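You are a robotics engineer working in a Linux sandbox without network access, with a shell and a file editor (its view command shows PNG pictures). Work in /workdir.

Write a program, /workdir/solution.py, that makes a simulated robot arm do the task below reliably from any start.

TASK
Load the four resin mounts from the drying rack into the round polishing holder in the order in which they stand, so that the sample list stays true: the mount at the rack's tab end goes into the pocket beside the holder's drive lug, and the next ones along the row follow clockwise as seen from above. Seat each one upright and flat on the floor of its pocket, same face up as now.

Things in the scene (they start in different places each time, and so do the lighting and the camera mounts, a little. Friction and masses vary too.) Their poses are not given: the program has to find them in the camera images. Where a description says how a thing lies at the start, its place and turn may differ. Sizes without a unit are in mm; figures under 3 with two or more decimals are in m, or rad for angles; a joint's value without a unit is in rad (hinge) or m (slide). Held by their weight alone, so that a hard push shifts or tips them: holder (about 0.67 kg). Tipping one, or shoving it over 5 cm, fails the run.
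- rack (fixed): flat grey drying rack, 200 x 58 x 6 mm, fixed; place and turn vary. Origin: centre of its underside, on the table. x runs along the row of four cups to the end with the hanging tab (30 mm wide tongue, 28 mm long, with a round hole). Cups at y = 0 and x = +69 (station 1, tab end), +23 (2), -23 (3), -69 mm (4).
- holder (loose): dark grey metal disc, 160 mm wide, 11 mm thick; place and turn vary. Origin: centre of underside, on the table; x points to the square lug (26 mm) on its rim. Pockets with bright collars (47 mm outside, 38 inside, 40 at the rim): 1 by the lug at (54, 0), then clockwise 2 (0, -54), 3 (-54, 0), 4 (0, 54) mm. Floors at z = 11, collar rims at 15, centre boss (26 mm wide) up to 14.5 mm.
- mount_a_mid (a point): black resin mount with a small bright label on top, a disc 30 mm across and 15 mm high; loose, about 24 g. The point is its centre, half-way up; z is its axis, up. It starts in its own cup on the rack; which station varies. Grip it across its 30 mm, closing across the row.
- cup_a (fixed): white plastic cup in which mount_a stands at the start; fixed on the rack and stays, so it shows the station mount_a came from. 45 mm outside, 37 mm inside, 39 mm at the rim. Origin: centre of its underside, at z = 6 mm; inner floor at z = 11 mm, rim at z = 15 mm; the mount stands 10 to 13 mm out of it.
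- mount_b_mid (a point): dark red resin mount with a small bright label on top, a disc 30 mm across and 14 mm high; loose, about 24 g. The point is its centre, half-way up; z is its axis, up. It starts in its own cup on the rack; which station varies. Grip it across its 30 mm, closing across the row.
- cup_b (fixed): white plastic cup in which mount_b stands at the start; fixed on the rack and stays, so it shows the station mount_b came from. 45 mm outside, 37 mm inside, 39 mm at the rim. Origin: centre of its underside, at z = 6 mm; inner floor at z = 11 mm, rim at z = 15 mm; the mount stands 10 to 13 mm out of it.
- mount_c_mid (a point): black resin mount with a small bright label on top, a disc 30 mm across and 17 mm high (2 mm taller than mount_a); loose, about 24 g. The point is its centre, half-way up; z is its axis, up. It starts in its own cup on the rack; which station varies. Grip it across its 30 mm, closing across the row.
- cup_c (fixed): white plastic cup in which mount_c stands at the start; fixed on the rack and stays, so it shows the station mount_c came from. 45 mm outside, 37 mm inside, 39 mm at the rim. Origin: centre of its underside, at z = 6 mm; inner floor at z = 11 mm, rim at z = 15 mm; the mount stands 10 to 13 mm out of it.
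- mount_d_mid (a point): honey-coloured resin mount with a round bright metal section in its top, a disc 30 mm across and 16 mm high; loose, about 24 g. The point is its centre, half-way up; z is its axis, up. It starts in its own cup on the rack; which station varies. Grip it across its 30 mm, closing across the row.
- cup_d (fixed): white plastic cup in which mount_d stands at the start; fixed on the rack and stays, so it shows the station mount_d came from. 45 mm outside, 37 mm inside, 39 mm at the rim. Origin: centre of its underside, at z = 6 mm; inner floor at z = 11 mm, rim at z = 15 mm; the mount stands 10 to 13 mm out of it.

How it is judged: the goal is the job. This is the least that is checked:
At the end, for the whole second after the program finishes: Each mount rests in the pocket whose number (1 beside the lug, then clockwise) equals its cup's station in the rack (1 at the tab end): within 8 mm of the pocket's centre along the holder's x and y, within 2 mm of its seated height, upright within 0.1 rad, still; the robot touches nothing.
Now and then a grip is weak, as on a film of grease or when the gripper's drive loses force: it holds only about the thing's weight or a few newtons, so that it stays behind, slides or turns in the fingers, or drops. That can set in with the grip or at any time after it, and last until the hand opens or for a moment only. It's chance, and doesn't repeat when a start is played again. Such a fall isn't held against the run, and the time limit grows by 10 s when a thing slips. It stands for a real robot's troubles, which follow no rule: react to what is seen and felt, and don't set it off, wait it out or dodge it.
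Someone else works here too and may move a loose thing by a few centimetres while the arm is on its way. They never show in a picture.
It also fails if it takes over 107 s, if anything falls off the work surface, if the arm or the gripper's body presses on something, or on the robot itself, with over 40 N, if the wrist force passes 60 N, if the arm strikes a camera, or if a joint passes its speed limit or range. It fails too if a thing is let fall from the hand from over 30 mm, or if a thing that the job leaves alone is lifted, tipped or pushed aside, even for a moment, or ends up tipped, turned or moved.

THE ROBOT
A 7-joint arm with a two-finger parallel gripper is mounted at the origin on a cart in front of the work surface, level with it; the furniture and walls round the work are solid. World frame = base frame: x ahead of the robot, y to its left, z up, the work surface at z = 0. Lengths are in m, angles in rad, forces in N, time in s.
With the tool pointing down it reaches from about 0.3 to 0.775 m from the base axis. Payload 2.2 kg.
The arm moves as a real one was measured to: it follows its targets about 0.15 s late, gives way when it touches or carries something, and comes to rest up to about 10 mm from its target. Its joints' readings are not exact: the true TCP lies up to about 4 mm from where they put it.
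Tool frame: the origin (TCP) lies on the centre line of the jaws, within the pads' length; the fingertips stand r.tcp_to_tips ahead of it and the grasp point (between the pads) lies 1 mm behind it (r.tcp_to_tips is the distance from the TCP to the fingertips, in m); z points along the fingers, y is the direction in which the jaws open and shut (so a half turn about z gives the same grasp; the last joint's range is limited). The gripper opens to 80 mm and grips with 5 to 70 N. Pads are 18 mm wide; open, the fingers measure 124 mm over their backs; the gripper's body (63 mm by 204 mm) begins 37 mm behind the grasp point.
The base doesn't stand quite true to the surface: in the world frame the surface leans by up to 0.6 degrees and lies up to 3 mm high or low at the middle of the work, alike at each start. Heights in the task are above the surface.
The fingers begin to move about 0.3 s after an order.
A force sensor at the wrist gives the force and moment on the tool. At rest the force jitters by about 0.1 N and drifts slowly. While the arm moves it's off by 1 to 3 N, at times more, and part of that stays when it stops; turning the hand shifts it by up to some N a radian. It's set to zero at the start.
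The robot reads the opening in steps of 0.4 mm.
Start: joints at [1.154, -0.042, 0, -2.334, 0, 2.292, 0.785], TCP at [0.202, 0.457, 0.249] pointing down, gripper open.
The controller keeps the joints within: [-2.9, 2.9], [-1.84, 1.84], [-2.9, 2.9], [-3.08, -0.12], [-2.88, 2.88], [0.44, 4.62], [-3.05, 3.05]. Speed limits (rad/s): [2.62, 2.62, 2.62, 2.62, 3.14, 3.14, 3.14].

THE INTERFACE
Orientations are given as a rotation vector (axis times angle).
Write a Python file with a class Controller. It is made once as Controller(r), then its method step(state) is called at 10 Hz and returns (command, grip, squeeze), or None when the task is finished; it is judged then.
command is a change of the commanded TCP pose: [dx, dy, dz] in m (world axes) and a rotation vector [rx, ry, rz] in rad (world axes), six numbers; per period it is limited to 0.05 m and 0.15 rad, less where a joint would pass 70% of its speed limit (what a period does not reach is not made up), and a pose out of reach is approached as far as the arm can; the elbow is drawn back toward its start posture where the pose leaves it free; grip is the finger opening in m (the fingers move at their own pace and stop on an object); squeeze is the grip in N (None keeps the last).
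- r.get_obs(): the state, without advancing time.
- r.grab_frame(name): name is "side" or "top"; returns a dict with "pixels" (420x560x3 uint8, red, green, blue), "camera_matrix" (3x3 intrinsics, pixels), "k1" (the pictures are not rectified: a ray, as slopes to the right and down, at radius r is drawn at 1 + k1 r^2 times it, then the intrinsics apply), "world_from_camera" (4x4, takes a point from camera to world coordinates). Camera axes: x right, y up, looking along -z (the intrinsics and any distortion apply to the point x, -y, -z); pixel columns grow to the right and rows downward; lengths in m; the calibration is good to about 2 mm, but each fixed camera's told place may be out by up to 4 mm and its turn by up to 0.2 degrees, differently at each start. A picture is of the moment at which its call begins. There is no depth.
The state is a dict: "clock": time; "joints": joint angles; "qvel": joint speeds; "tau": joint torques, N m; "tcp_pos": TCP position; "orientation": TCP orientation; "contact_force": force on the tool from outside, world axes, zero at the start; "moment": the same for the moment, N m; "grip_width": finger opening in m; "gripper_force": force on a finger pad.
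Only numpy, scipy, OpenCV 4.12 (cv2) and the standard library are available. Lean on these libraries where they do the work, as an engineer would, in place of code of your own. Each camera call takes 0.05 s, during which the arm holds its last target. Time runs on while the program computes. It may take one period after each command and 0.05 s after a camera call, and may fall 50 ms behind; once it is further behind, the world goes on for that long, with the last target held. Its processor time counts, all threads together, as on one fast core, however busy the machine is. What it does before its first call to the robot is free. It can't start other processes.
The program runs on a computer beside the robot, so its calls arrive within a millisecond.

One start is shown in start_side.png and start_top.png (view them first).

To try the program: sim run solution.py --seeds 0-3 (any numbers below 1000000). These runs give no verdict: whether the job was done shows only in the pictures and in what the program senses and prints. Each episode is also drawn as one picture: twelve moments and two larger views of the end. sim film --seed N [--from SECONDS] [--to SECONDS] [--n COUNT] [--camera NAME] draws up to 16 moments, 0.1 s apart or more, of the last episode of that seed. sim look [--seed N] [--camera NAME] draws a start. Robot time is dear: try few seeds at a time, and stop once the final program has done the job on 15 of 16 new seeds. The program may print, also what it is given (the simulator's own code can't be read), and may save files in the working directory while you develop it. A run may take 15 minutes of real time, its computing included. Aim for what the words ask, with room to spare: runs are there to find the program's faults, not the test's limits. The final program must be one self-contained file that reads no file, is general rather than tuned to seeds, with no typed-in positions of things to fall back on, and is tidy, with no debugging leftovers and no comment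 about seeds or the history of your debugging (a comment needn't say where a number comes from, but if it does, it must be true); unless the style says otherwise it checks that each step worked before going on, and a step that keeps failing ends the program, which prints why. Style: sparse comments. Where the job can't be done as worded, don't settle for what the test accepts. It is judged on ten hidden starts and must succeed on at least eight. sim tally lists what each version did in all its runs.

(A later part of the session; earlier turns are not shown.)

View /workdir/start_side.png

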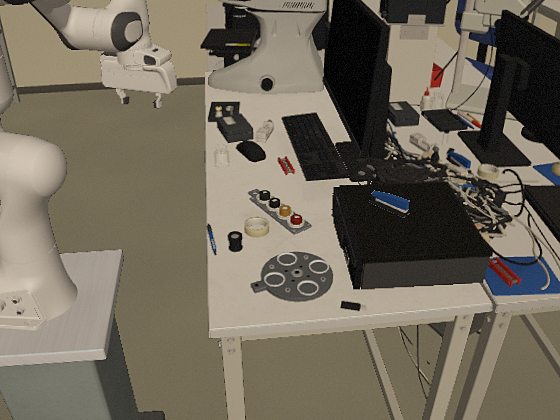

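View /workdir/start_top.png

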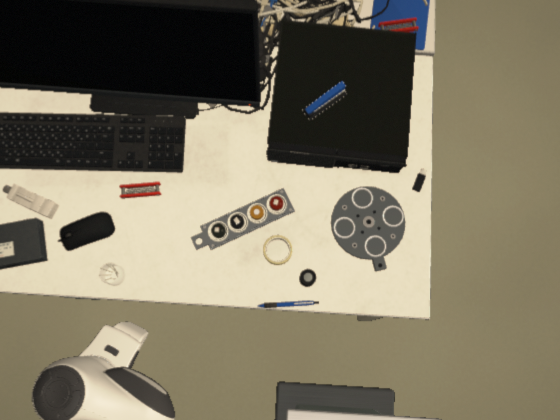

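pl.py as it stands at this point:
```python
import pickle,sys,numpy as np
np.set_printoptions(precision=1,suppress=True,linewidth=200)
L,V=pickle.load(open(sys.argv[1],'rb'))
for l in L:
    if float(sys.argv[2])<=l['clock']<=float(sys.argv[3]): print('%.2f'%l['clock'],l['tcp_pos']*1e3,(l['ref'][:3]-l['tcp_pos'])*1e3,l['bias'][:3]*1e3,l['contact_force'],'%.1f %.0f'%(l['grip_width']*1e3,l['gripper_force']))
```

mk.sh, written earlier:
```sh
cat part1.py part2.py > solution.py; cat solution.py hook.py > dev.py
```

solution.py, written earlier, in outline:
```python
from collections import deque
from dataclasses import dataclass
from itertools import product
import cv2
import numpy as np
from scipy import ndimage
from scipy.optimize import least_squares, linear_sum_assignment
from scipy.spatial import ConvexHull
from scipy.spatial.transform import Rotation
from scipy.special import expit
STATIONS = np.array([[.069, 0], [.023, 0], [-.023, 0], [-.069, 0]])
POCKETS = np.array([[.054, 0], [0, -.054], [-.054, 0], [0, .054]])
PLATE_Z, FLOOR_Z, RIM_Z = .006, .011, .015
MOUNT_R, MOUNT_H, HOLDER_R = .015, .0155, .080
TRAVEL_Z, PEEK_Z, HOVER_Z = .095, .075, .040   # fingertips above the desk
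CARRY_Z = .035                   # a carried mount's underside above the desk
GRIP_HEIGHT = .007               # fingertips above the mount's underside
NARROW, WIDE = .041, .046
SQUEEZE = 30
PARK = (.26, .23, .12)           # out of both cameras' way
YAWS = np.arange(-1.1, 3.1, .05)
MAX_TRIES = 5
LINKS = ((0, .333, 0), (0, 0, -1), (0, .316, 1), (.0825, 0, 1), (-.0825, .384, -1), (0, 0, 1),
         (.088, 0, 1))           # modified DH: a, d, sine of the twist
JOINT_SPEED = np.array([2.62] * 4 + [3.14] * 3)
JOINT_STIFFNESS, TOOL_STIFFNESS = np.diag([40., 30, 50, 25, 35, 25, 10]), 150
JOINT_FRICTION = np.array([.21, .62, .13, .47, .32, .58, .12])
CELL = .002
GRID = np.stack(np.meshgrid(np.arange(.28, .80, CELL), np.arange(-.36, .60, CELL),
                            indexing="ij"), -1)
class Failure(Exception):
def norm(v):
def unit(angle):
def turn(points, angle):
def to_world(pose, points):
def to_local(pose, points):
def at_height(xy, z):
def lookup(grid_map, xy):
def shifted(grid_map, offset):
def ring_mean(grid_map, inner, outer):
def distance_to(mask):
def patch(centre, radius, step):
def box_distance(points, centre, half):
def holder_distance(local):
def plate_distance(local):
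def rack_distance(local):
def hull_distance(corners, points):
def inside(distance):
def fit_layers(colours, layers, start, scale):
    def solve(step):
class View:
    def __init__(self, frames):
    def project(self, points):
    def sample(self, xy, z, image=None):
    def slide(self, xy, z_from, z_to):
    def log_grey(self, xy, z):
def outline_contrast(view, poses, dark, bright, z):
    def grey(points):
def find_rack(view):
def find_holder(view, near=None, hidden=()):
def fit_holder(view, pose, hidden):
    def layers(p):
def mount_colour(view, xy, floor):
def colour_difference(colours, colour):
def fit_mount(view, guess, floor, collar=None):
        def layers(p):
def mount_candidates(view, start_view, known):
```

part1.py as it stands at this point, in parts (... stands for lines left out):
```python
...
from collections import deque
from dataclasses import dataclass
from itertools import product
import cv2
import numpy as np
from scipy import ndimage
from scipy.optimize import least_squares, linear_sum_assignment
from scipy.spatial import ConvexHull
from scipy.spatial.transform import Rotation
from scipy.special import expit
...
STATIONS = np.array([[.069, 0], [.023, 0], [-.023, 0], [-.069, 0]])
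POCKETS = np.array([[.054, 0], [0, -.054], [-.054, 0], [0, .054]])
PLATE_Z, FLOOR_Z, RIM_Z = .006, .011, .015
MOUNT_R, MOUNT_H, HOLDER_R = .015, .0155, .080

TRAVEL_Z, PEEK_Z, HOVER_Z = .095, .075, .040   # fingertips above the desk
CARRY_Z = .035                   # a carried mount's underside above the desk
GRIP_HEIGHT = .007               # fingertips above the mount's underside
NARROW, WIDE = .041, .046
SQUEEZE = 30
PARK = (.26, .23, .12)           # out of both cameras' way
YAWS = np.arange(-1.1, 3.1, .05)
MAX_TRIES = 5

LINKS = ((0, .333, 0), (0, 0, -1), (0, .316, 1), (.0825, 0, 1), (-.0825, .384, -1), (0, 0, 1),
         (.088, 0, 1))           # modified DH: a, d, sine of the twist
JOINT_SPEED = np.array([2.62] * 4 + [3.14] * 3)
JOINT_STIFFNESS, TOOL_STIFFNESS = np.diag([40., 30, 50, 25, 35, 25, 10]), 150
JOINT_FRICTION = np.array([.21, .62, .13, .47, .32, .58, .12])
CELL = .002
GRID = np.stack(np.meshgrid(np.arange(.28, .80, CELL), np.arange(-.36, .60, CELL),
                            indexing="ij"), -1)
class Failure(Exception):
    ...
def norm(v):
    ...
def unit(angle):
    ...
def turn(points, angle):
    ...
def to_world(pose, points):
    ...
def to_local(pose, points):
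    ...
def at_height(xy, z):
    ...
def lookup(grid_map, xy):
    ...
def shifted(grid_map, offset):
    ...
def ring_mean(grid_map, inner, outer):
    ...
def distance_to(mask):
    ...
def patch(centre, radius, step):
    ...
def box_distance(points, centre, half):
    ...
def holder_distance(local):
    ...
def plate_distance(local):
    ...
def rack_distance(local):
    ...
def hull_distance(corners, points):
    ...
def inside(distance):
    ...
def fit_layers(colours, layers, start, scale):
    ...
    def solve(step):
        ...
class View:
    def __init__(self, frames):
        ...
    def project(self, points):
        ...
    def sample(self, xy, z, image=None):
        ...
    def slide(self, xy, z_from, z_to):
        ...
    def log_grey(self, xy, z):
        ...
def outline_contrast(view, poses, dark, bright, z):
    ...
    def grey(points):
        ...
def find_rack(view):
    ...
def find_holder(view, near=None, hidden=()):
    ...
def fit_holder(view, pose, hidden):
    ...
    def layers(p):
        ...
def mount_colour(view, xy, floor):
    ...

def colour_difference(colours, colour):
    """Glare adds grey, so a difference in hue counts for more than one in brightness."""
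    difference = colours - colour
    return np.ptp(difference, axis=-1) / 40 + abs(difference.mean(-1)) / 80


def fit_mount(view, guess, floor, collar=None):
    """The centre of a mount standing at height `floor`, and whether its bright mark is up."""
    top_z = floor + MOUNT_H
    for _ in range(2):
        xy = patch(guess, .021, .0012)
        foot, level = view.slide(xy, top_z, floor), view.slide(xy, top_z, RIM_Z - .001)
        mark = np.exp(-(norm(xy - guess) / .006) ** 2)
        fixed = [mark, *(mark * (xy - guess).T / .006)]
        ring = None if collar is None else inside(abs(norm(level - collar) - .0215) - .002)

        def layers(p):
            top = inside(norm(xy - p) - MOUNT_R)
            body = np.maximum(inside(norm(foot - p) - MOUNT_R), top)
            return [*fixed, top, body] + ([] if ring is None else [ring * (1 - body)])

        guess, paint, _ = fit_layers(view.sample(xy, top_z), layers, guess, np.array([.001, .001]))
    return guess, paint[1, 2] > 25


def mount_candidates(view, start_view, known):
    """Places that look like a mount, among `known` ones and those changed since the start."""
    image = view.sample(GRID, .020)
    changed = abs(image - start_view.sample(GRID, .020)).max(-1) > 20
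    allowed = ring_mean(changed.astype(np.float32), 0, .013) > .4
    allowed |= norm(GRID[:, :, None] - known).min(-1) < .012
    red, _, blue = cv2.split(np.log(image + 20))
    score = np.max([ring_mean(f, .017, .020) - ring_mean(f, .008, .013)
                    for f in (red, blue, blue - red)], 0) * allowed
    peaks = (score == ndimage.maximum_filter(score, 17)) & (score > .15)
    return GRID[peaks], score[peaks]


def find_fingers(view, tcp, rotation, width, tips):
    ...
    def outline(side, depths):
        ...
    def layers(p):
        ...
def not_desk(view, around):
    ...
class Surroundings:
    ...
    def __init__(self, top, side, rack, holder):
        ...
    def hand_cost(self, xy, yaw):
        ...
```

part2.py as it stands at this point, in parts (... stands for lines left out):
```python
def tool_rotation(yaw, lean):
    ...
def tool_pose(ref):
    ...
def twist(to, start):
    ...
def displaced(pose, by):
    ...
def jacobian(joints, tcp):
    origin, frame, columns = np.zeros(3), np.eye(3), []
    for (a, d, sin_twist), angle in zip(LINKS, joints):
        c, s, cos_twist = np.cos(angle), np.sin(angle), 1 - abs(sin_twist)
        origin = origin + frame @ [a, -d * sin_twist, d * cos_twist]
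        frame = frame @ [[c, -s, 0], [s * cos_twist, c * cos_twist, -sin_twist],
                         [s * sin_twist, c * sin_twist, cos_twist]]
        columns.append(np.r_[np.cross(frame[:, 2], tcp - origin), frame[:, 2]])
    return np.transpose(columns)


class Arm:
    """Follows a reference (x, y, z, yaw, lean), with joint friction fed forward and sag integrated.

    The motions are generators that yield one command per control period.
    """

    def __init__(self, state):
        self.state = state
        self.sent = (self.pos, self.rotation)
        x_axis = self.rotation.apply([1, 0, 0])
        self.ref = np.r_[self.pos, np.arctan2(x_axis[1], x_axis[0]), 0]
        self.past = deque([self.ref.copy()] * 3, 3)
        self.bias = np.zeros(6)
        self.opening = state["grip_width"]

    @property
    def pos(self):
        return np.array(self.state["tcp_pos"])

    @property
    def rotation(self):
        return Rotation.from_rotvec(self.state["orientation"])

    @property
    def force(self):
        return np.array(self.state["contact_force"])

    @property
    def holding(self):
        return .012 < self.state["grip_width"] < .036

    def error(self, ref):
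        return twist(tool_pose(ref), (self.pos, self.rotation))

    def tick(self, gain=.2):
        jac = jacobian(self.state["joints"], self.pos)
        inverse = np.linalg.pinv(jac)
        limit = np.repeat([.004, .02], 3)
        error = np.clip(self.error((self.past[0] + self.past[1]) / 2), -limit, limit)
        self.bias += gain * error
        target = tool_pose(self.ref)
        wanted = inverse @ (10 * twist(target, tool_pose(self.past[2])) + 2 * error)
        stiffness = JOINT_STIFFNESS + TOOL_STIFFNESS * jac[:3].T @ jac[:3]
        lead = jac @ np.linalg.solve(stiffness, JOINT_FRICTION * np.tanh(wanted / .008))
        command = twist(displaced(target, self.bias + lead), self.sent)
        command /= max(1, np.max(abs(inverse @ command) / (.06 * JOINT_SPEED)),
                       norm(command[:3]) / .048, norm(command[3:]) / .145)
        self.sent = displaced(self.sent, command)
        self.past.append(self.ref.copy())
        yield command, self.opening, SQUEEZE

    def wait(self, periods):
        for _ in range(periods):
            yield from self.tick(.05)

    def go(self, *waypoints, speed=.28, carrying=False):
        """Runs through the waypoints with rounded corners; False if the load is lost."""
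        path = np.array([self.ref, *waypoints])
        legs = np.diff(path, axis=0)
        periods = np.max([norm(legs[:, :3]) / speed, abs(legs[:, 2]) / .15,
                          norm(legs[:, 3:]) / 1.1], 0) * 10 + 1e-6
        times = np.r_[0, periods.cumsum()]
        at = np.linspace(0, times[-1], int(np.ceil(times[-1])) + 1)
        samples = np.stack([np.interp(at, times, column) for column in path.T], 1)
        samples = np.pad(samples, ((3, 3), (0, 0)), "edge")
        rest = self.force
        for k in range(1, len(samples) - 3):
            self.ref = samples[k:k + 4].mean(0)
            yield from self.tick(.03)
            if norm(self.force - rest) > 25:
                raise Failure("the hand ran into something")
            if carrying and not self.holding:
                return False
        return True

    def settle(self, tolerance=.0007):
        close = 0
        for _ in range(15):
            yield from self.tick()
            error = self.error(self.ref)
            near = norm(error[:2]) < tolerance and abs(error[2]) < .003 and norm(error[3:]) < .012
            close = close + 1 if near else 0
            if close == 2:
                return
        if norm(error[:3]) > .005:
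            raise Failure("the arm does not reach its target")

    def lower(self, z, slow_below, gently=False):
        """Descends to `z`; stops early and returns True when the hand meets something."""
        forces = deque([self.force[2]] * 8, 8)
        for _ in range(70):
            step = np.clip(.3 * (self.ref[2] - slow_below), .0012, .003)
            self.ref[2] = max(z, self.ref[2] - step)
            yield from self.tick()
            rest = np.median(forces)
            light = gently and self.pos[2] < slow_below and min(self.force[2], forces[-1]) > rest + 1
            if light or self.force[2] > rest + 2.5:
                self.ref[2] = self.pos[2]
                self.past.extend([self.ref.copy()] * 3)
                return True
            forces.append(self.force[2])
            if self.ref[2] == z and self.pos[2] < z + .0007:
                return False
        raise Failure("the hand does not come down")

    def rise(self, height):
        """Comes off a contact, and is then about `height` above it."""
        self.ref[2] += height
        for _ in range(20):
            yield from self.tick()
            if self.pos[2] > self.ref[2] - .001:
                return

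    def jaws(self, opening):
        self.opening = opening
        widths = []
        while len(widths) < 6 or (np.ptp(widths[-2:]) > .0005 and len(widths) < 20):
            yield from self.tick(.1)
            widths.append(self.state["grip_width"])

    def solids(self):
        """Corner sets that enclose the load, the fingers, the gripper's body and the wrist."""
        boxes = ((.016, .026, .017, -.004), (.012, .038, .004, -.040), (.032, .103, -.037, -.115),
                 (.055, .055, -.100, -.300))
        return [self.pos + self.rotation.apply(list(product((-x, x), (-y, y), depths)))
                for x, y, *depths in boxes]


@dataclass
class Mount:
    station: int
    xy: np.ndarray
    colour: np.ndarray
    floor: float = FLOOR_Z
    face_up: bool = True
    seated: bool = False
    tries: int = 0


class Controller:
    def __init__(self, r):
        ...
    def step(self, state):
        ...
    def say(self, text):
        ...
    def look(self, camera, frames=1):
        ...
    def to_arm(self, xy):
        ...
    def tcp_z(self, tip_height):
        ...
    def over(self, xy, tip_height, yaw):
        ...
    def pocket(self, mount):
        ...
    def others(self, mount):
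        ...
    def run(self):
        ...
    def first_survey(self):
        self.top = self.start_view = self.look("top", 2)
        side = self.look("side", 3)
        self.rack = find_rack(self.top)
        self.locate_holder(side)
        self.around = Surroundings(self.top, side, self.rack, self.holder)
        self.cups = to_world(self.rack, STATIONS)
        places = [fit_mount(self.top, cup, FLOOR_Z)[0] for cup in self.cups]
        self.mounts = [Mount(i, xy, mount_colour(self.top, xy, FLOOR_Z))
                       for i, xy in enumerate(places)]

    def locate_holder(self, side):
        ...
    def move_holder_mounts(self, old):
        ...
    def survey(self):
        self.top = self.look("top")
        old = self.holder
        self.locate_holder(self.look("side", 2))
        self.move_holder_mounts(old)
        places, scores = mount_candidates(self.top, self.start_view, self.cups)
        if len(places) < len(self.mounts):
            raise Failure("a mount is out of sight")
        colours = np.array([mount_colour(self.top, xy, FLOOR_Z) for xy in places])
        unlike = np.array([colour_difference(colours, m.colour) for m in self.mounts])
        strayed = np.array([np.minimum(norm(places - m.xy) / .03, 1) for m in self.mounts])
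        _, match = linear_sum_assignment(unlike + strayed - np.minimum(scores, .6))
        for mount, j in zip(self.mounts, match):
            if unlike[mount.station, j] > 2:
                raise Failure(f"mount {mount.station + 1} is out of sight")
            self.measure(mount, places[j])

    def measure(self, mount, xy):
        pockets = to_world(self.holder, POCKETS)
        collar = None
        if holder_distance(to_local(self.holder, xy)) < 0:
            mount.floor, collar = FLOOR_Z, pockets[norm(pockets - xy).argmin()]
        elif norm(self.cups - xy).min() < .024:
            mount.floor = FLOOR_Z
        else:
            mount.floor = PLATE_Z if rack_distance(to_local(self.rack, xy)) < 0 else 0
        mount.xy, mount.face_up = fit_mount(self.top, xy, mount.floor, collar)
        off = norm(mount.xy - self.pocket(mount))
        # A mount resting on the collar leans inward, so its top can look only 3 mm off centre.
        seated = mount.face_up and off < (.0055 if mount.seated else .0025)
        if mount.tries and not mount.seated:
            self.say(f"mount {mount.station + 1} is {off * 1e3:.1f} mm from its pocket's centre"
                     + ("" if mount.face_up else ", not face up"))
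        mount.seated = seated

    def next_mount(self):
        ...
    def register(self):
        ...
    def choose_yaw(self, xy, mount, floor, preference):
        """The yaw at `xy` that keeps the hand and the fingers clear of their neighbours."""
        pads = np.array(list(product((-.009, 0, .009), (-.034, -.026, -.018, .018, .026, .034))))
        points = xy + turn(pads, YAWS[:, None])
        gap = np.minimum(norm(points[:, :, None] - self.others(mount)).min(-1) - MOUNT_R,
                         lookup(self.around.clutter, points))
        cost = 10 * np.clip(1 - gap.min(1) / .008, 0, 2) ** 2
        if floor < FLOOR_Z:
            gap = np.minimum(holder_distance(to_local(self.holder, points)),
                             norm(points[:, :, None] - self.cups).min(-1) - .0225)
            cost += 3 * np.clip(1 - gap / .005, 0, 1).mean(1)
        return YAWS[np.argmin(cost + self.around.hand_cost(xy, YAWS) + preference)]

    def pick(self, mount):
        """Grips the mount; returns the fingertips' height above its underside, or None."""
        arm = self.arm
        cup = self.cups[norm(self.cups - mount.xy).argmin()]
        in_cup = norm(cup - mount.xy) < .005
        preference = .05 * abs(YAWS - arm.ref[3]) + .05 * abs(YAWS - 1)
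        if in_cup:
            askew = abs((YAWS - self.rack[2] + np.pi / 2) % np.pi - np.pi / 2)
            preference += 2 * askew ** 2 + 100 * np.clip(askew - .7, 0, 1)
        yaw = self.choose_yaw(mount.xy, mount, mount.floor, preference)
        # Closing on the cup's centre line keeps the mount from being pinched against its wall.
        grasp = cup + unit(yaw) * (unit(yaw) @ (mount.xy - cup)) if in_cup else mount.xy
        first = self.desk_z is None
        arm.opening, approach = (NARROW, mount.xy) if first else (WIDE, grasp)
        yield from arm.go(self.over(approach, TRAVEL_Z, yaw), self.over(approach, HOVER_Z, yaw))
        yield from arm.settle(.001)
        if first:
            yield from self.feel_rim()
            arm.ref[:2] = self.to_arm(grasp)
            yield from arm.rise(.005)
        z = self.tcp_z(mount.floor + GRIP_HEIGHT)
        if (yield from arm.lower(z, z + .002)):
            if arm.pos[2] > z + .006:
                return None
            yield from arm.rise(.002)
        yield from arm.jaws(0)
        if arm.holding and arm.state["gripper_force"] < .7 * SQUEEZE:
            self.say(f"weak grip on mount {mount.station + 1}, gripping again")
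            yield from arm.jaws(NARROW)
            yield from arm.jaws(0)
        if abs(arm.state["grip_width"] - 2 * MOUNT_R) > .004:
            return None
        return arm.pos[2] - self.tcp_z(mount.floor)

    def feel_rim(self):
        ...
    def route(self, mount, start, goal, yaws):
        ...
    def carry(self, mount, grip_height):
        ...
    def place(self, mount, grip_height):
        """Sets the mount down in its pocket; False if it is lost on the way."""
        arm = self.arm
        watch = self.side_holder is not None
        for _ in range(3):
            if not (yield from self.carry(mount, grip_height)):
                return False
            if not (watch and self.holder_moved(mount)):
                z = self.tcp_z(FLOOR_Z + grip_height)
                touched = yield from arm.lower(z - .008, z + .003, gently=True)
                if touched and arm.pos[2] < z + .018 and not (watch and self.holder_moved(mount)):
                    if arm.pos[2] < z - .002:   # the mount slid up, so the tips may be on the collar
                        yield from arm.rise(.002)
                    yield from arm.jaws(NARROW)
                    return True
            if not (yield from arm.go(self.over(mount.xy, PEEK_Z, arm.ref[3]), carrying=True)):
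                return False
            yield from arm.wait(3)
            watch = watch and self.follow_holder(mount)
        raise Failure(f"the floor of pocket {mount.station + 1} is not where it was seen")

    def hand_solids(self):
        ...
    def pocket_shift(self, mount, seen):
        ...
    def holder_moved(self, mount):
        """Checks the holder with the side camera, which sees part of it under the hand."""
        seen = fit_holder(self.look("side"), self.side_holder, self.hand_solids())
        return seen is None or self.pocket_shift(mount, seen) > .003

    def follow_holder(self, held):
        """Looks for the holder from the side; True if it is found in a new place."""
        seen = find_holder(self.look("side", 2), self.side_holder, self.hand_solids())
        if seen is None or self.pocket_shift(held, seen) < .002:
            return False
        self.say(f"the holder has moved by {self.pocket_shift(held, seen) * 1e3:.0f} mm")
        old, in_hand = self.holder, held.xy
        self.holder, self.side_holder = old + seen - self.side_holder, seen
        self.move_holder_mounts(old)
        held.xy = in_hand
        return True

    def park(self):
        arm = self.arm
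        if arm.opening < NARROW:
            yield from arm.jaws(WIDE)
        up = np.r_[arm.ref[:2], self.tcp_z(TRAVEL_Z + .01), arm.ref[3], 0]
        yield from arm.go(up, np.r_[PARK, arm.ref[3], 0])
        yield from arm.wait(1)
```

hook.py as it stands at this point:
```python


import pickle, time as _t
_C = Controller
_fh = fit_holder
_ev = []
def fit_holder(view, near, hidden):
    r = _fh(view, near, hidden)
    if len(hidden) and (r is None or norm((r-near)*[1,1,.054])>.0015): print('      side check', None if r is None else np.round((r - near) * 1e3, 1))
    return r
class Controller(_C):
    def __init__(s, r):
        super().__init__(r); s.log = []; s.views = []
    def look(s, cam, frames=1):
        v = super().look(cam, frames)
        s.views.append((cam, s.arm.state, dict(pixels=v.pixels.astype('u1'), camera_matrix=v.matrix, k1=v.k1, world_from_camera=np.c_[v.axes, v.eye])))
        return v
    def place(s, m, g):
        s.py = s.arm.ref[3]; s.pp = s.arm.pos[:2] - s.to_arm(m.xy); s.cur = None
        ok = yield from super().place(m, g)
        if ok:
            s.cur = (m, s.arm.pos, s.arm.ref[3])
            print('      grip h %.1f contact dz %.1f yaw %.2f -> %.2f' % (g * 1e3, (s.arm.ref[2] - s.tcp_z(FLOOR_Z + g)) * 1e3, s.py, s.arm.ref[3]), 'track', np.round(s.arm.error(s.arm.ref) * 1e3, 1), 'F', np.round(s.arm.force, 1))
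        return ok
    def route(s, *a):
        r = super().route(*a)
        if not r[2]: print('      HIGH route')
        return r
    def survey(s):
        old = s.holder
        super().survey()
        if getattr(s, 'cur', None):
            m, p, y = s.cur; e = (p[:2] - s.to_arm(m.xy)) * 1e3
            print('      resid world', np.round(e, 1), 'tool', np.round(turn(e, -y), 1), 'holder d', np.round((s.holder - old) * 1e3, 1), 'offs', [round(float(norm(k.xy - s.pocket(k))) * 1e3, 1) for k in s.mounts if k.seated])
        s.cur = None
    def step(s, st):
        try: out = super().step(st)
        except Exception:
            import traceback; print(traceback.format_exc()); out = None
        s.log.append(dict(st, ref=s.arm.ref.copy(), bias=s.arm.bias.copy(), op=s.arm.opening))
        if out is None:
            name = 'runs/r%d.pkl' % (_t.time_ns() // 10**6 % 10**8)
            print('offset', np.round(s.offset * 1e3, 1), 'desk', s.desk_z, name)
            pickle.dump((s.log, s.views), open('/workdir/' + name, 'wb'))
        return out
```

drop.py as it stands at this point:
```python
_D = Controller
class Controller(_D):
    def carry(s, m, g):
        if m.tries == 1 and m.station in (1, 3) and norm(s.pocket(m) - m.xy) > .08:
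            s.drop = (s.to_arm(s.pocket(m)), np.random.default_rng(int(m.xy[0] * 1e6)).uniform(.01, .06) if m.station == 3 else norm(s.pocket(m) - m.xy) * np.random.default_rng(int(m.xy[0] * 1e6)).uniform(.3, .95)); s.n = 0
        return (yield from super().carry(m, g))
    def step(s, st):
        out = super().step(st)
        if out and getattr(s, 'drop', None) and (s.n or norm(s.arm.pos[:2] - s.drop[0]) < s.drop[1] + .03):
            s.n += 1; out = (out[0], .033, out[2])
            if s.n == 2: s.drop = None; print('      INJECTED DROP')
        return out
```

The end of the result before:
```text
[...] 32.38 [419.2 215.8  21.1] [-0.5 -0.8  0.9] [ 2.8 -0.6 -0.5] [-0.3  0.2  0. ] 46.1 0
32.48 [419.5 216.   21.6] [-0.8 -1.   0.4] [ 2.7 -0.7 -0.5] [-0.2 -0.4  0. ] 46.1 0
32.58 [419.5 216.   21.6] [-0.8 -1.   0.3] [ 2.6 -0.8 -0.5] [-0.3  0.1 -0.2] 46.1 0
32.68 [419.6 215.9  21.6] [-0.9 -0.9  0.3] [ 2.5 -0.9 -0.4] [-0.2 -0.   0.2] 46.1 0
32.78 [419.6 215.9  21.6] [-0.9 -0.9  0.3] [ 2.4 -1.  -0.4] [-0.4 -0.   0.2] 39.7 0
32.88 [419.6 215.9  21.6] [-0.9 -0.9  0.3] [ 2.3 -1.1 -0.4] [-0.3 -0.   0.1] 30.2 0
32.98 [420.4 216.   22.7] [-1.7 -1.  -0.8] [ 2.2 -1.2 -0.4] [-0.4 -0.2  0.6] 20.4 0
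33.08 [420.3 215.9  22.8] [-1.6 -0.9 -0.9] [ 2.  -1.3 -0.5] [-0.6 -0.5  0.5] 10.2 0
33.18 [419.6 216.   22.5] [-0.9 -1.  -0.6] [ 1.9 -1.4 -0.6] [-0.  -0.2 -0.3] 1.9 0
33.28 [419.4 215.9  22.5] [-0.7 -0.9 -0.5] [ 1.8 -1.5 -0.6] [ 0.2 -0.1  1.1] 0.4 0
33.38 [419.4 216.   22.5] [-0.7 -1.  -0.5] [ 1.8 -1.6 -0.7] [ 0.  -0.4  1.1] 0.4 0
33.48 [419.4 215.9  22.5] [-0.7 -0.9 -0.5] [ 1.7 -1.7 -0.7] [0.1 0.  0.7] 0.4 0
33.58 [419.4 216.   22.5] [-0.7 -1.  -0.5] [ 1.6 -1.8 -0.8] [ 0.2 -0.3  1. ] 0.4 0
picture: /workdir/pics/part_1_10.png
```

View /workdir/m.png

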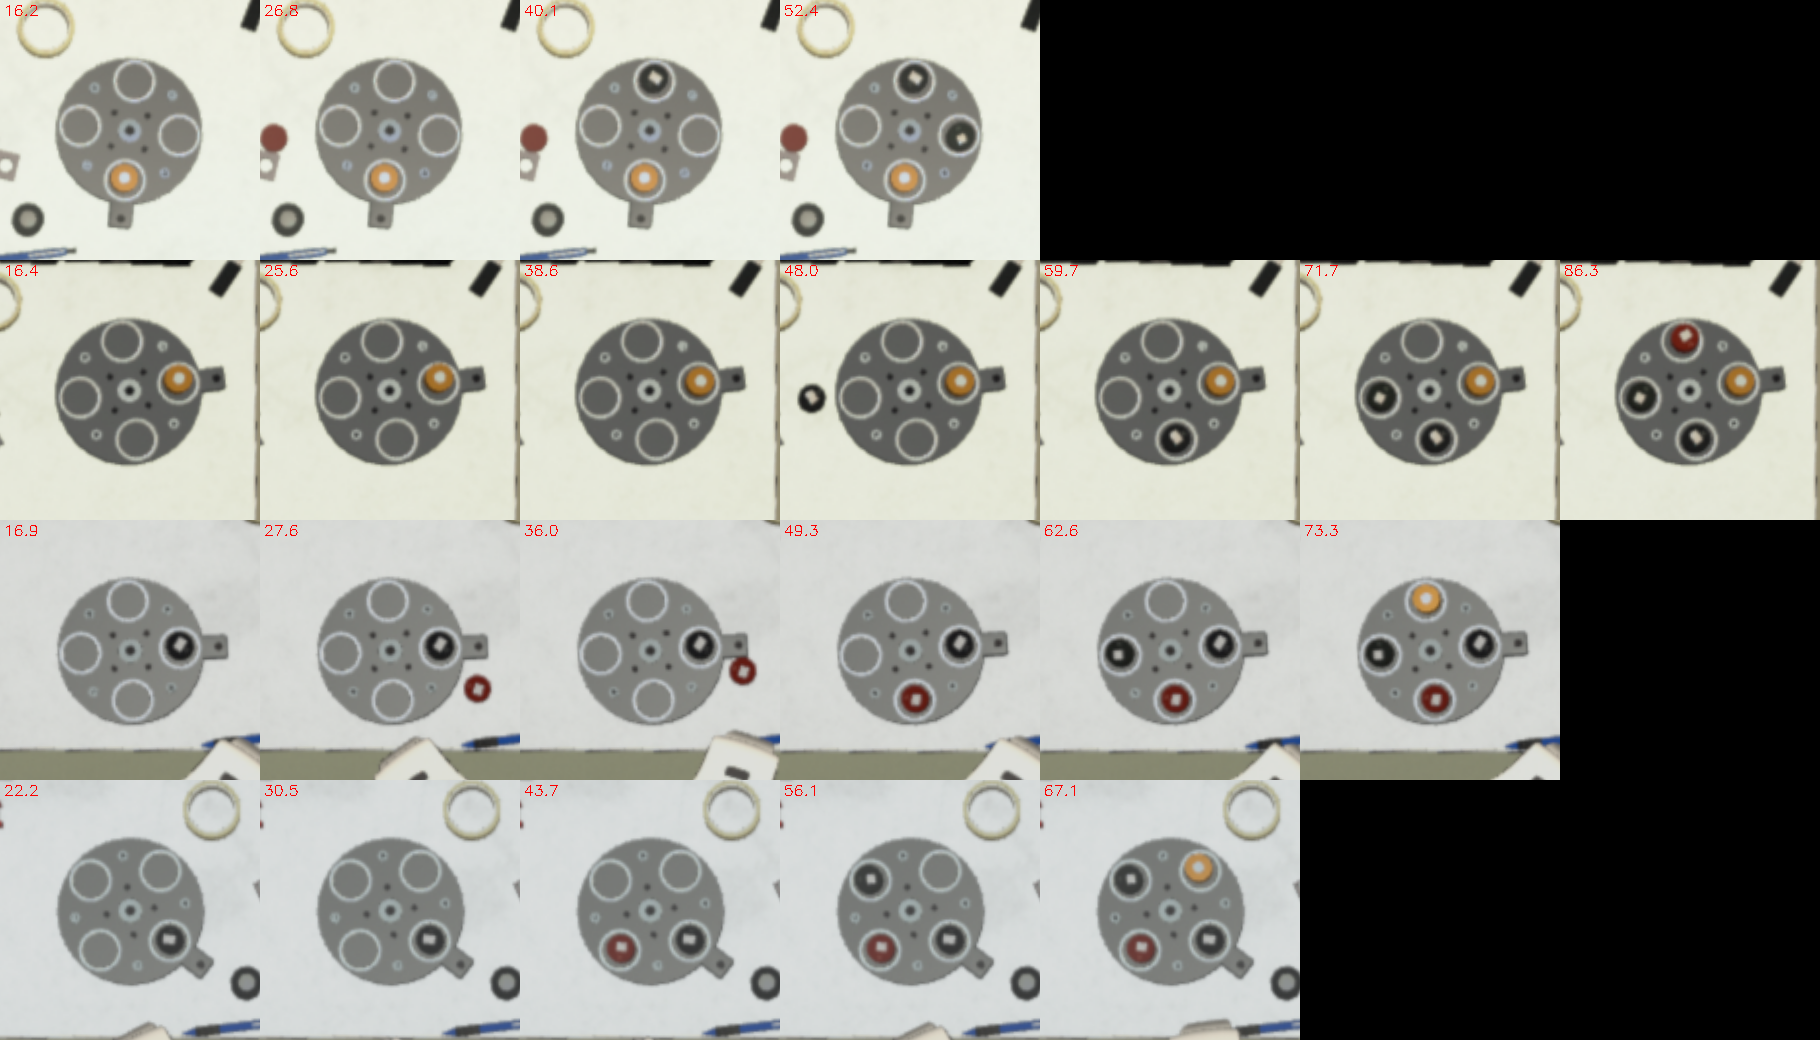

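```bash
cd /workdir; cat > hv.py <<'E'
from solution import *
import pickle,sys,glob
np.set_printoptions(precision=1,suppress=True)
def metal(v,m):
    xy=patch(m,.011,.0004);c=v.sample(xy,.027);w=c[:,2]-c[:,0];w=np.clip((w-np.percentile(w,25))/(w.max()-np.percentile(w,25))-.3,0,1)
    return (xy*w[:,None]).sum(0)/w.sum()
for p in sorted(glob.glob('runs/*.pkl')):
    L,V=pickle.load(open(p,'rb'));T=[View([f]) for c,s,f in V if c=='top' and s['tcp_pos'][0]<.3]
    r=find_rack(T[0]);h=find_holder(T[-1]);out=[]
    for v,cs,col in((T[0],to_world(r,STATIONS),0),(T[-1],to_world(h,POCKETS),1)):
        i=np.argmax([(lambda k:k[1]-k[2])(mount_colour(v,c,.011)) for c in cs]);c=cs[i]
        m=fit_mount(v,c,FLOOR_Z,c if col else None)[0];out+= [i,(m-metal(v,m))*1e3,(m-c)*1e3]
    print(p,*out)
L,V=pickle.load(open('runs/r22917897.pkl','rb'));T=[View([f]) for c,s,f in V if c=='top' and s['tcp_pos'][0]<.3]
r=find_rack(T[0]);pl,sc=mount_candidates(T[2],T[0],to_world(r,STATIONS));print(pl*1e3,sc*10)
for x in pl: print(fit_mount(T[2],x,0)[0]*1e3)
print(find_holder(T[2])*1e3,[l['ref'][3] for l in L if 31<l['clock']<31.2])
E
python3 hv.py; sim film --seed 12 --from 31.2 --to 34.2 --n 8
```

```text
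runs/r21680822.pkl 2 [0.7 0.9] [ 0.3 -0.2] 2 [0.5 0.1] [-2.4  0.2]
runs/r22061746.pkl 3 [0.5 0.4] [-1.1 -0.5] 3 [-0.2  0. ] [0.1 1.4]
runs/r22327798.pkl 2 [ 1.  -0.1] [ 2.9 -0.5] 2 [ 0.3 -0.1] [0.4 1.2]
runs/r22351103.pkl 0 [-1.2  0.4] [-2.   0.9] 0 [ 0.1 -0.2] [1.  1.4]
runs/r22370730.pkl 1 [0.7 0. ] [2.3 0.4] 1 [0.1 0.1] [0.8 0.7]
runs/r22411075.pkl 1 [ 0.6 -0. ] [-0.1  1.4] 1 [ 0.1 -0.2] [0.8 0.7]
runs/r22550772.pkl 3 [0.2 0.9] [0.2 3.4] 3 [-0.1  0. ] [ 2.2 -0.4]
runs/r22552356.pkl 1 [-0.  -0.7] [-0.1 -2.4] 1 [0.2 0.3] [-0.7 -0.8]
runs/r22847474.pkl 0 [-0.4 -0. ] [-0.1  0.6] 0 [-0.2 -0.3] [1.1 1. ]
runs/r22911926.pkl 3 [0.4 0.8] [-0.1  3.7] 3 [-0.1 -0.1] [1.9 1.5]
runs/r22917897.pkl 3 [ 0.9 -0.7] [ 1.1 -1.2] 3 [-0.  0.] [ 0.8 -1.3]
runs/r22957070.pkl 0 [-1.5 -0. ] [-3.2 -0.7] 0 [-0.1  0.4] [0.8 0.1]
[[280. 232.]
 [280. 284.]
 [322. 290.]
 [336. 320.]
 [416. 218.]
 [462. 260.]
 [554.  46.]
 [558.  92.]
 [566. -12.]] [ 3.6  3.5  3.1  1.5 14.5 10.9 12.7  7.2  1.5]
[283.1 239. ]
[279.9 278.8]
[309.5 281.2]
[336.2 336.9]
[416.  218.8]
[462.9 259.9]
[556.5  44.4]
[561.1  91.7]
[570.1 -19.8]
[ 457.8  313.4 4765.5] [np.float64(1.2500000000000022), np.float64(1.2500000000000022)]
picture: /workdir/pics/part_2_12.png
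```

```bash
cd /workdir; python3 -c "
import cv2;a=cv2.imread('pics/part_2_12.png');print(a.shape)"; python3 pl.py runs/r22917897.pkl 33.6 34.6
```

View /workdir/pics/part_2_12.png

```text
(900, 1200, 3)
33.68 [419.4 216.   22.5] [-0.7 -1.  -0.5] [ 1.5 -1.9 -0.8] [-0.1 -0.2  1.2] 0.4 0
33.78 [419.3 216.1  22.4] [-0.6 -1.1 -0.5] [ 1.5 -2.  -0.9] [-0.6 -0.1  2.5] 6.8 1
33.88 [419.1 216.5  22.4] [-0.4 -1.5 -0.5] [ 1.4 -2.1 -0.9] [-0.9 -0.2  3.2] 16.3 2
33.98 [419.  216.7  22.4] [-0.3 -1.7 -0.5] [ 1.4 -2.3 -1. ] [-1.6  0.5  4.5] 26.1 2
34.08 [419.  216.7  22.4] [-0.3 -1.7 -0.5] [ 1.4 -2.5 -1.1] [-1.5  0.3  5.4] 35.9 3
34.18 [418.9 216.9  22.5] [-0.2 -1.9 -0.5] [ 1.4 -2.7 -1.1] [-2.8  0.4  6.3] 44.2 3
34.28 [418.7 217.1  22.5] [ 0.  -2.1 -0.5] [ 1.4 -2.9 -1.2] [-3.1  0.5  6.3] 45.7 3
34.38 [418.7 217.1  22.5] [ 0.  -2.1  3.2] [ 1.4 -2.9 -1.2] [-3.2  0.6  6.6] 46.1 3
34.48 [418.7 217.1  22.5] [ 0.  -2.1 10.6] [ 1.4 -3.  -1.2] [-2.6  0.7  5.1] 46.1 2
34.58 [418.4 216.6  22.9] [ 0.3 -1.6 21.4] [ 1.4 -3.  -1.2] [-0.2 -0.1 -0.1] 46.1 0
```

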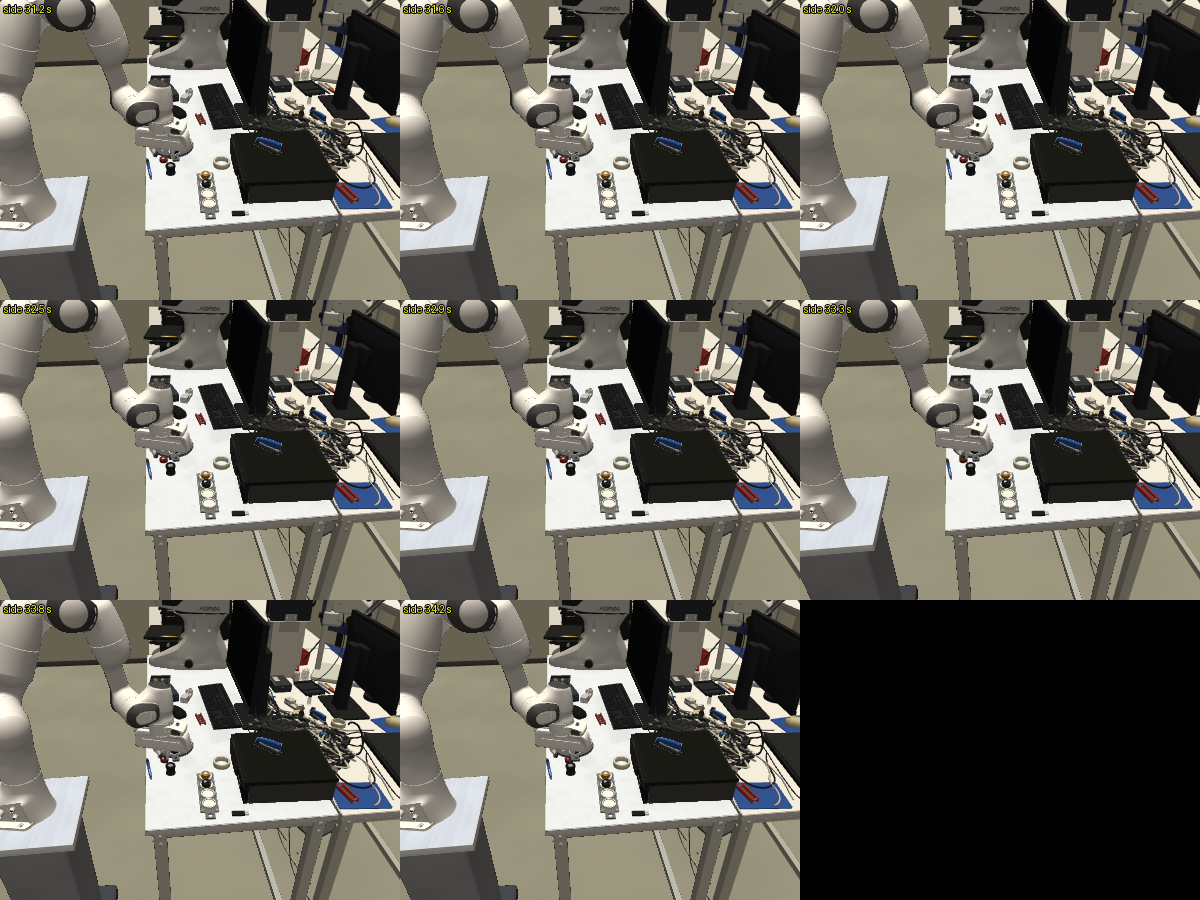

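```bash
cd /workdir; python3 - <<'E'
def rep(a,b):
    global s
    assert s.count(a)==1,a
    s=s.replace(a,b)
s=open('part1.py').read()
rep("PARK = (.26, .23, .12)","PARK = (.22, .28, .12)")
rep('''        ring = None if collar is None else inside(abs(norm(level - collar) - .0215) - .002)
''','''        rings = [] if seat is None else [inside(r - norm(level - seat)) for r in (.0195, .023)]
''')
rep('''[*fixed, top, body] + ([] if ring is None else [ring * (1 - body)])''','''[*fixed, top, body, *(ring * (1 - body) for ring in rings)]''')
rep('''def fit_mount(view, guess, floor, collar=None):
    """The centre of a mount standing at height `floor`, and whether its bright mark is up."""''','''def fit_mount(view, guess, floor, seat=None):
    """The centre of a mount standing at height `floor`, and whether its bright mark is up.

    `seat` is the centre of the cup or pocket that surrounds it, if any.
    """''')
rep('''def mount_candidates(view, start_view, known):
    """Places that look like a mount, among `known` ones and those changed since the start."""''','''def mount_candidates(view, start_view, cups, desk):
    """Places that look like a mount: in the cups, or where the desk has changed since the start."""''')
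rep('''    allowed = ring_mean(changed.astype(np.float32), 0, .013) > .4
    allowed |= norm(GRID[:, :, None] - known).min(-1) < .012''','''    allowed = desk & (ring_mean(changed.astype(np.float32), 0, .013) > .4)
    allowed |= norm(GRID[:, :, None] - cups).min(-1) < .012''')
open('part1.py','w').write(s)
s=open('part2.py').read()
rep("fit_mount(self.top, cup, FLOOR_Z)[0]","fit_mount(self.top, cup, FLOOR_Z, cup)[0]")
rep("self.start_view, self.cups)","self.start_view, self.cups, self.around.edge > 0)")
a=s.index("        pockets = to_world(self.holder, POCKETS)\n        collar");b=s.index("        off = norm(mount.xy")
s=s[:a]+'''        seats = np.r_[to_world(self.holder, POCKETS), self.cups]
        seat = seats[norm(seats - xy).argmin()] if norm(seats - xy).min() < .024 else None
        if seat is not None or holder_distance(to_local(self.holder, xy)) < 0:
            mount.floor = FLOOR_Z
        else:
            mount.floor = PLATE_Z if rack_distance(to_local(self.rack, xy)) < 0 else 0
        mount.xy, mount.face_up = fit_mount(self.top, xy, mount.floor, seat)
'''+s[b:]
rep("cost += 3 * np.clip(1 - gap / .005, 0, 1).mean(1)","cost += 10 * np.clip(1 - gap.min(1) / .008, 0, 2) ** 2")
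rep('''    tries: int = 0
''','''    tries: int = 0
    blocked_yaw: float | None = None
''')
rep('''        yaw = self.choose_yaw(mount.xy, mount, mount.floor, preference)
''','''        if mount.blocked_yaw is not None:
            preference += 5 * np.cos(YAWS - mount.blocked_yaw) ** 8
        yaw = self.choose_yaw(mount.xy, mount, mount.floor, preference)
''')
rep('''            if arm.pos[2] > z + .006:
                return None
            yield from arm.rise(.002)
''','''            if arm.pos[2] > z + .003:
                mount.blocked_yaw = yaw
                return None
            yield from arm.rise(.001)
''')
rep('''                if touched and arm.pos[2] < z + .018 and''','''                if not arm.holding:
                    return False
                if touched and arm.pos[2] < z + .018 and''')
rep("self.pocket_shift(mount, seen) > .003","self.pocket_shift(mount, seen) > .004")
rep("self.pocket_shift(held, seen) < .002","self.pocket_shift(held, seen) < .004")
rep('''        if arm.opening < NARROW:
            yield from arm.jaws(WIDE)
''','''        if arm.opening == 0 and arm.state["grip_width"] > .012:
            yield from arm.jaws(NARROW)
        arm.opening = NARROW
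''')
rep('''        if mount.tries and not mount.seated:
            self.say(f"mount {mount.station + 1} is {off * 1e3:.1f} mm from its pocket's centre"
                     + ("" if mount.face_up else ", not face up"))
''','''        if mount.tries and not (mount.seated and seated):
            verdict = "seated" if seated else "not seated" if mount.face_up else "not face up"
            self.say(f"mount {mount.station + 1} is {verdict}, "
                     f"{off * 1e3:.1f} mm from its pocket's centre")
''')
open('part2.py','w').write(s)
s=open('hook.py').read()
rep("            name = 'runs","""            ch = (abs(s.top.sample(GRID, 0) - s.start_view.sample(GRID, 0)).max(-1) > 14) & (s.around.clutter < .004) & (holder_distance(to_local(s.holder, GRID)) > .01)
            print('clutter cells changed', ch.sum())
            name = 'runs""")
open('hook.py','w').write(s)
E
sed -i 's/c if col else None/c/; /^L,V=pickle.load(open(.runs\/r22917897/,$d' hv.py; sed -i 's/m.station in (1, 3)/m.station in (1, 2)/; s/uniform(.3, .95)/uniform(.25, 1.)/' drop.py; sh mk.sh; python3 hv.py; sim run devdrop.py --seeds 14-16
```

```text
runs/r21680822.pkl 2 [0.5 0.6] [ 0.  -0.5] 2 [0.5 0.1] [-2.5  0.2]
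runs/r22061746.pkl 3 [0.5 0.3] [-1.  -0.6] 3 [-0.1  0.1] [0.2 1.4]
runs/r22327798.pkl 2 [ 0.8 -0.2] [ 2.6 -0.6] 2 [ 0.3 -0.1] [0.4 1.2]
runs/r22351103.pkl 0 [-0.8  0.3] [-1.5  0.8] 0 [ 0.1 -0.2] [1.  1.5]
runs/r22370730.pkl 1 [0.5 0.1] [2.1 0.5] 1 [0.1 0.1] [0.8 0.7]
runs/r22411075.pkl 1 [ 0.5 -0. ] [-0.1  1.4] 1 [ 0.1 -0.2] [0.8 0.7]
runs/r22550772.pkl 3 [0.2 0.8] [0.2 3.3] 3 [-0.2  0.1] [ 2.2 -0.4]
runs/r22552356.pkl 1 [-0.  -0.6] [-0.2 -2.3] 1 [0.2 0.3] [-0.7 -0.8]
runs/r22847474.pkl 0 [0.4 0.1] [0.7 0.7] 0 [-0.2 -0.3] [1.1 1. ]
runs/r22911926.pkl 3 [0.7 0.5] [0.2 3.4] 3 [-0.1 -0.1] [1.9 1.5]
runs/r22917897.pkl 3 [ 0.8 -0.6] [ 1.  -1.2] 3 [0. 0.] [ 0.8 -1.3]
runs/r22957070.pkl 0 [-1.1  0. ] [-2.8 -0.6] 0 [0.  0.4] [0.8 0.1]
seed 14: ran (63.71 s, 1.16 s of it while the program computed)
  peaks (forces smoothed over 0.04 s; joint_speed as a share of its limit): {'wrist_N': 11.86, 'joint_speed': 0.68}
  printed:
          grip h 7.6 contact dz -0.3 yaw 2.65 -> 2.65 track [-0.5 -0.1  0.  -0.5  0.6 -0.3] F [ 0.3 -0.   0.1]
     16.8 s  mount 1 is seated, 1.9 mm from its pocket's centre
          resid world [0.6 1.9] tool [ 0.4 -2. ] holder d [-0. -0.  0.] offs [1.9]
          INJECTED DROP
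     24.1 s  mount 2 is not in the fingers
     26.1 s  mount 2 is not face up, 126.2 mm from its pocket's centre
          INJECTED DROP
     32.7 s  mount 3 is not in the fingers
     35.1 s  mount 2 is not face up, 126.3 mm from its pocket's centre
     35.1 s  mount 3 is not seated, 151.7 mm from its pocket's centre
     40.4 s  weak grip on mount 3, gripping again
          side check [ 0.4  2.3 -5.7]
          side check [0.5 2.5 1. ]
          grip h 7.6 contact dz -0.3 yaw 3.00 -> 2.20 track [ 0.1 -0.2  0.   1.5  0.7 -2.3] F [ 0.2 -0.2  0.1]
     49.9 s  mount 2 is not face up, 126.3 mm from its pocket's centre
     49.9 s  mount 3 is seated, 1.2 mm from its pocket's centre
          resid world [1.1 0.1] tool [-0.6 -0.9] holder d [-0.  0.  0.] offs [1.8, 1.2]
          grip h 7.5 contact dz -1.6 yaw 2.75 -> 2.75 track [-0.6 -0.2  0.  -1.1  2.2 -0.7] F [-0.2  0.   0.1]
     62.1 s  mount 2 is not face up, 126.2 mm from its pocket's centre
     62.1 s  mount 4 is seated, 0.4 mm from its pocket's centre
          resid world [0.4 0.5] tool [-0.2 -0.6] holder d [ 0. -0. -0.] offs [1.8, 1.2, 0.4]
    Stopped: the remaining mounts have fallen over, or their pockets are blocked.
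    clutter cells changed 0
    offset [ 3.6 -6.7] desk 0.0013496524539000944 runs/r23260283.pkl
seed 15: ran (81.18 s, 1.23 s of it while the program computed)
  peaks (forces smoothed over 0.04 s; joint_speed as a share of its limit): {'wrist_N': 12.77, 'joint_speed': 0.66}
  printed:
          grip h 6.2 contact dz 0.9 yaw 0.85 -> 0.35 track [-0.7  0.   0.1  0.8  1.3 -1.2] F [ 0.1 -0.5  0.4]
     16.9 s  mount 1 is not seated, 2.7 mm from its pocket's centre
          resid world [-1.7 -0.9] tool [-2.  -0.3] holder d [-0.   0.   0.1] offs []
     22.9 s  mount 1 is not in the fingers
     25.4 s  mount 1 is not seated, 4.5 mm from its pocket's centre
     31.4 s  mount 1 is not in the fingers
     33.9 s  mount 1 is not seated, 4.4 mm from its pocket's centre
          grip h 7.6 contact dz -0.1 yaw 0.30 -> 0.30 track [-0.4 -0.  -0.1 -0.3  1.7 -0.4] F [ 0.4 -0.7  0.7]
     46.2 s  mount 1 is seated, 0.4 mm from its pocket's centre
          resid world [ 0.1 -0.2] tool [-0.  -0.2] holder d [ 0.  -0.  -0.2] offs [0.4]
          INJECTED DROP
     53.3 s  mount 2 is not in the fingers
     55.6 s  mount 2 is not face up, 188.2 mm from its pocket's centre
          INJECTED DROP
     63.4 s  mount 3 is not in the fingers
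     65.6 s  mount 2 is not face up, 188.2 mm from its pocket's centre
     65.6 s  mount 3 is not face up, 84.2 mm from its pocket's centre
          grip h 7.5 contact dz -0.6 yaw 0.00 -> 0.00 track [-0.6  0.2  0.   0.2  1.5 -0.5] F [ 0.6 -0.7  0.3]
     79.6 s  mount 2 is not face up, 188.2 mm from its pocket's centre
     79.6 s  mount 3 is not face up, 84.2 mm from its pocket's centre
     79.6 s  mount 4 is seated, 0.5 mm from its pocket's centre
          resid world [0.2 0.1] tool [0.2 0.1] holder d [-0.  0. -0.] offs [0.4, 0.5]
    Stopped: the remaining mounts have fallen over, or their pockets are blocked.
    clutter cells changed 0
    offset [ 1.2 -3.5] desk 0.001692044993833939 runs/r23349792.pkl
seed 16: ran (66.43 s, 1.13 s of it while the program computed)
  peaks (forces smoothed over 0.04 s; joint_speed as a share of its limit): {'wrist_N': 11.18, 'joint_speed': 0.69}; upsets: ['holder was moved 20 mm at 2.0 s']
  printed:
          side check [  21.2   -4.1 -208.9]
          side check [-0.7  1.9 -3.4]
     13.0 s  the holder has moved by 20 mm
          grip h 6.8 contact dz -0.3 yaw 0.55 -> 0.30 track [-0.6 -0.2  0.  -0.1  1.6 -0.2] F [-0.8  0.5  0. ]
     19.6 s  mount 1 is seated, 1.8 mm from its pocket's centre
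          resid world [-0.8 -0.1] tool [-0.8  0.1] holder d [ 0.  -0.5  4.2] offs [1.8]
          INJECTED DROP
     25.2 s  mount 2 is not in the fingers
     27.2 s  mount 2 is not seated, 201.4 mm from its pocket's centre
          grip h 7.6 contact dz 0.2 yaw 1.20 -> 1.20 track [-0.1 -0.  -0.   0.   1.4 -0.5] F [0.1 0.1 0. ]
     40.5 s  mount 2 is seated, 1.0 mm from its pocket's centre
          resid world [ 0.1 -0.9] tool [-0.8 -0.4] holder d [-0.  0. -0.] offs [1.8, 1.0]
          INJECTED DROP
     48.1 s  mount 3 is not in the fingers
     50.4 s  mount 3 is not face up, 175.2 mm from its pocket's centre
          side check [-0.2  1.5  5. ]
          side check [-0.3  1.5  4.7]
          grip h 7.5 contact dz -1.0 yaw 0.85 -> 1.05 track [-0.6  0.1 -0.  -1.1  1.6  0.3] F [-0.1 -0.   0.1]
     64.8 s  mount 3 is not face up, 175.2 mm from its pocket's centre
     64.8 s  mount 4 is seated, 1.0 mm from its pocket's centre
          resid world [-0.3  0.5] tool [0.3 0.5] holder d [-0. -0. -0.] offs [1.8, 1.0, 1.0]
    Stopped: the remaining mounts have fallen over, or their pockets are blocked.
    clutter cells changed 0
    offset [6. 2.] desk 0.001576438818014586 runs/r23263480.pkl
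seed 14 drawn, picture: /workdir/pics/film_24_14.png
seed 15 drawn, picture: /workdir/pics/film_24_15.png
seed 16 drawn, picture: /workdir/pics/film_24_16.png
3 run
```

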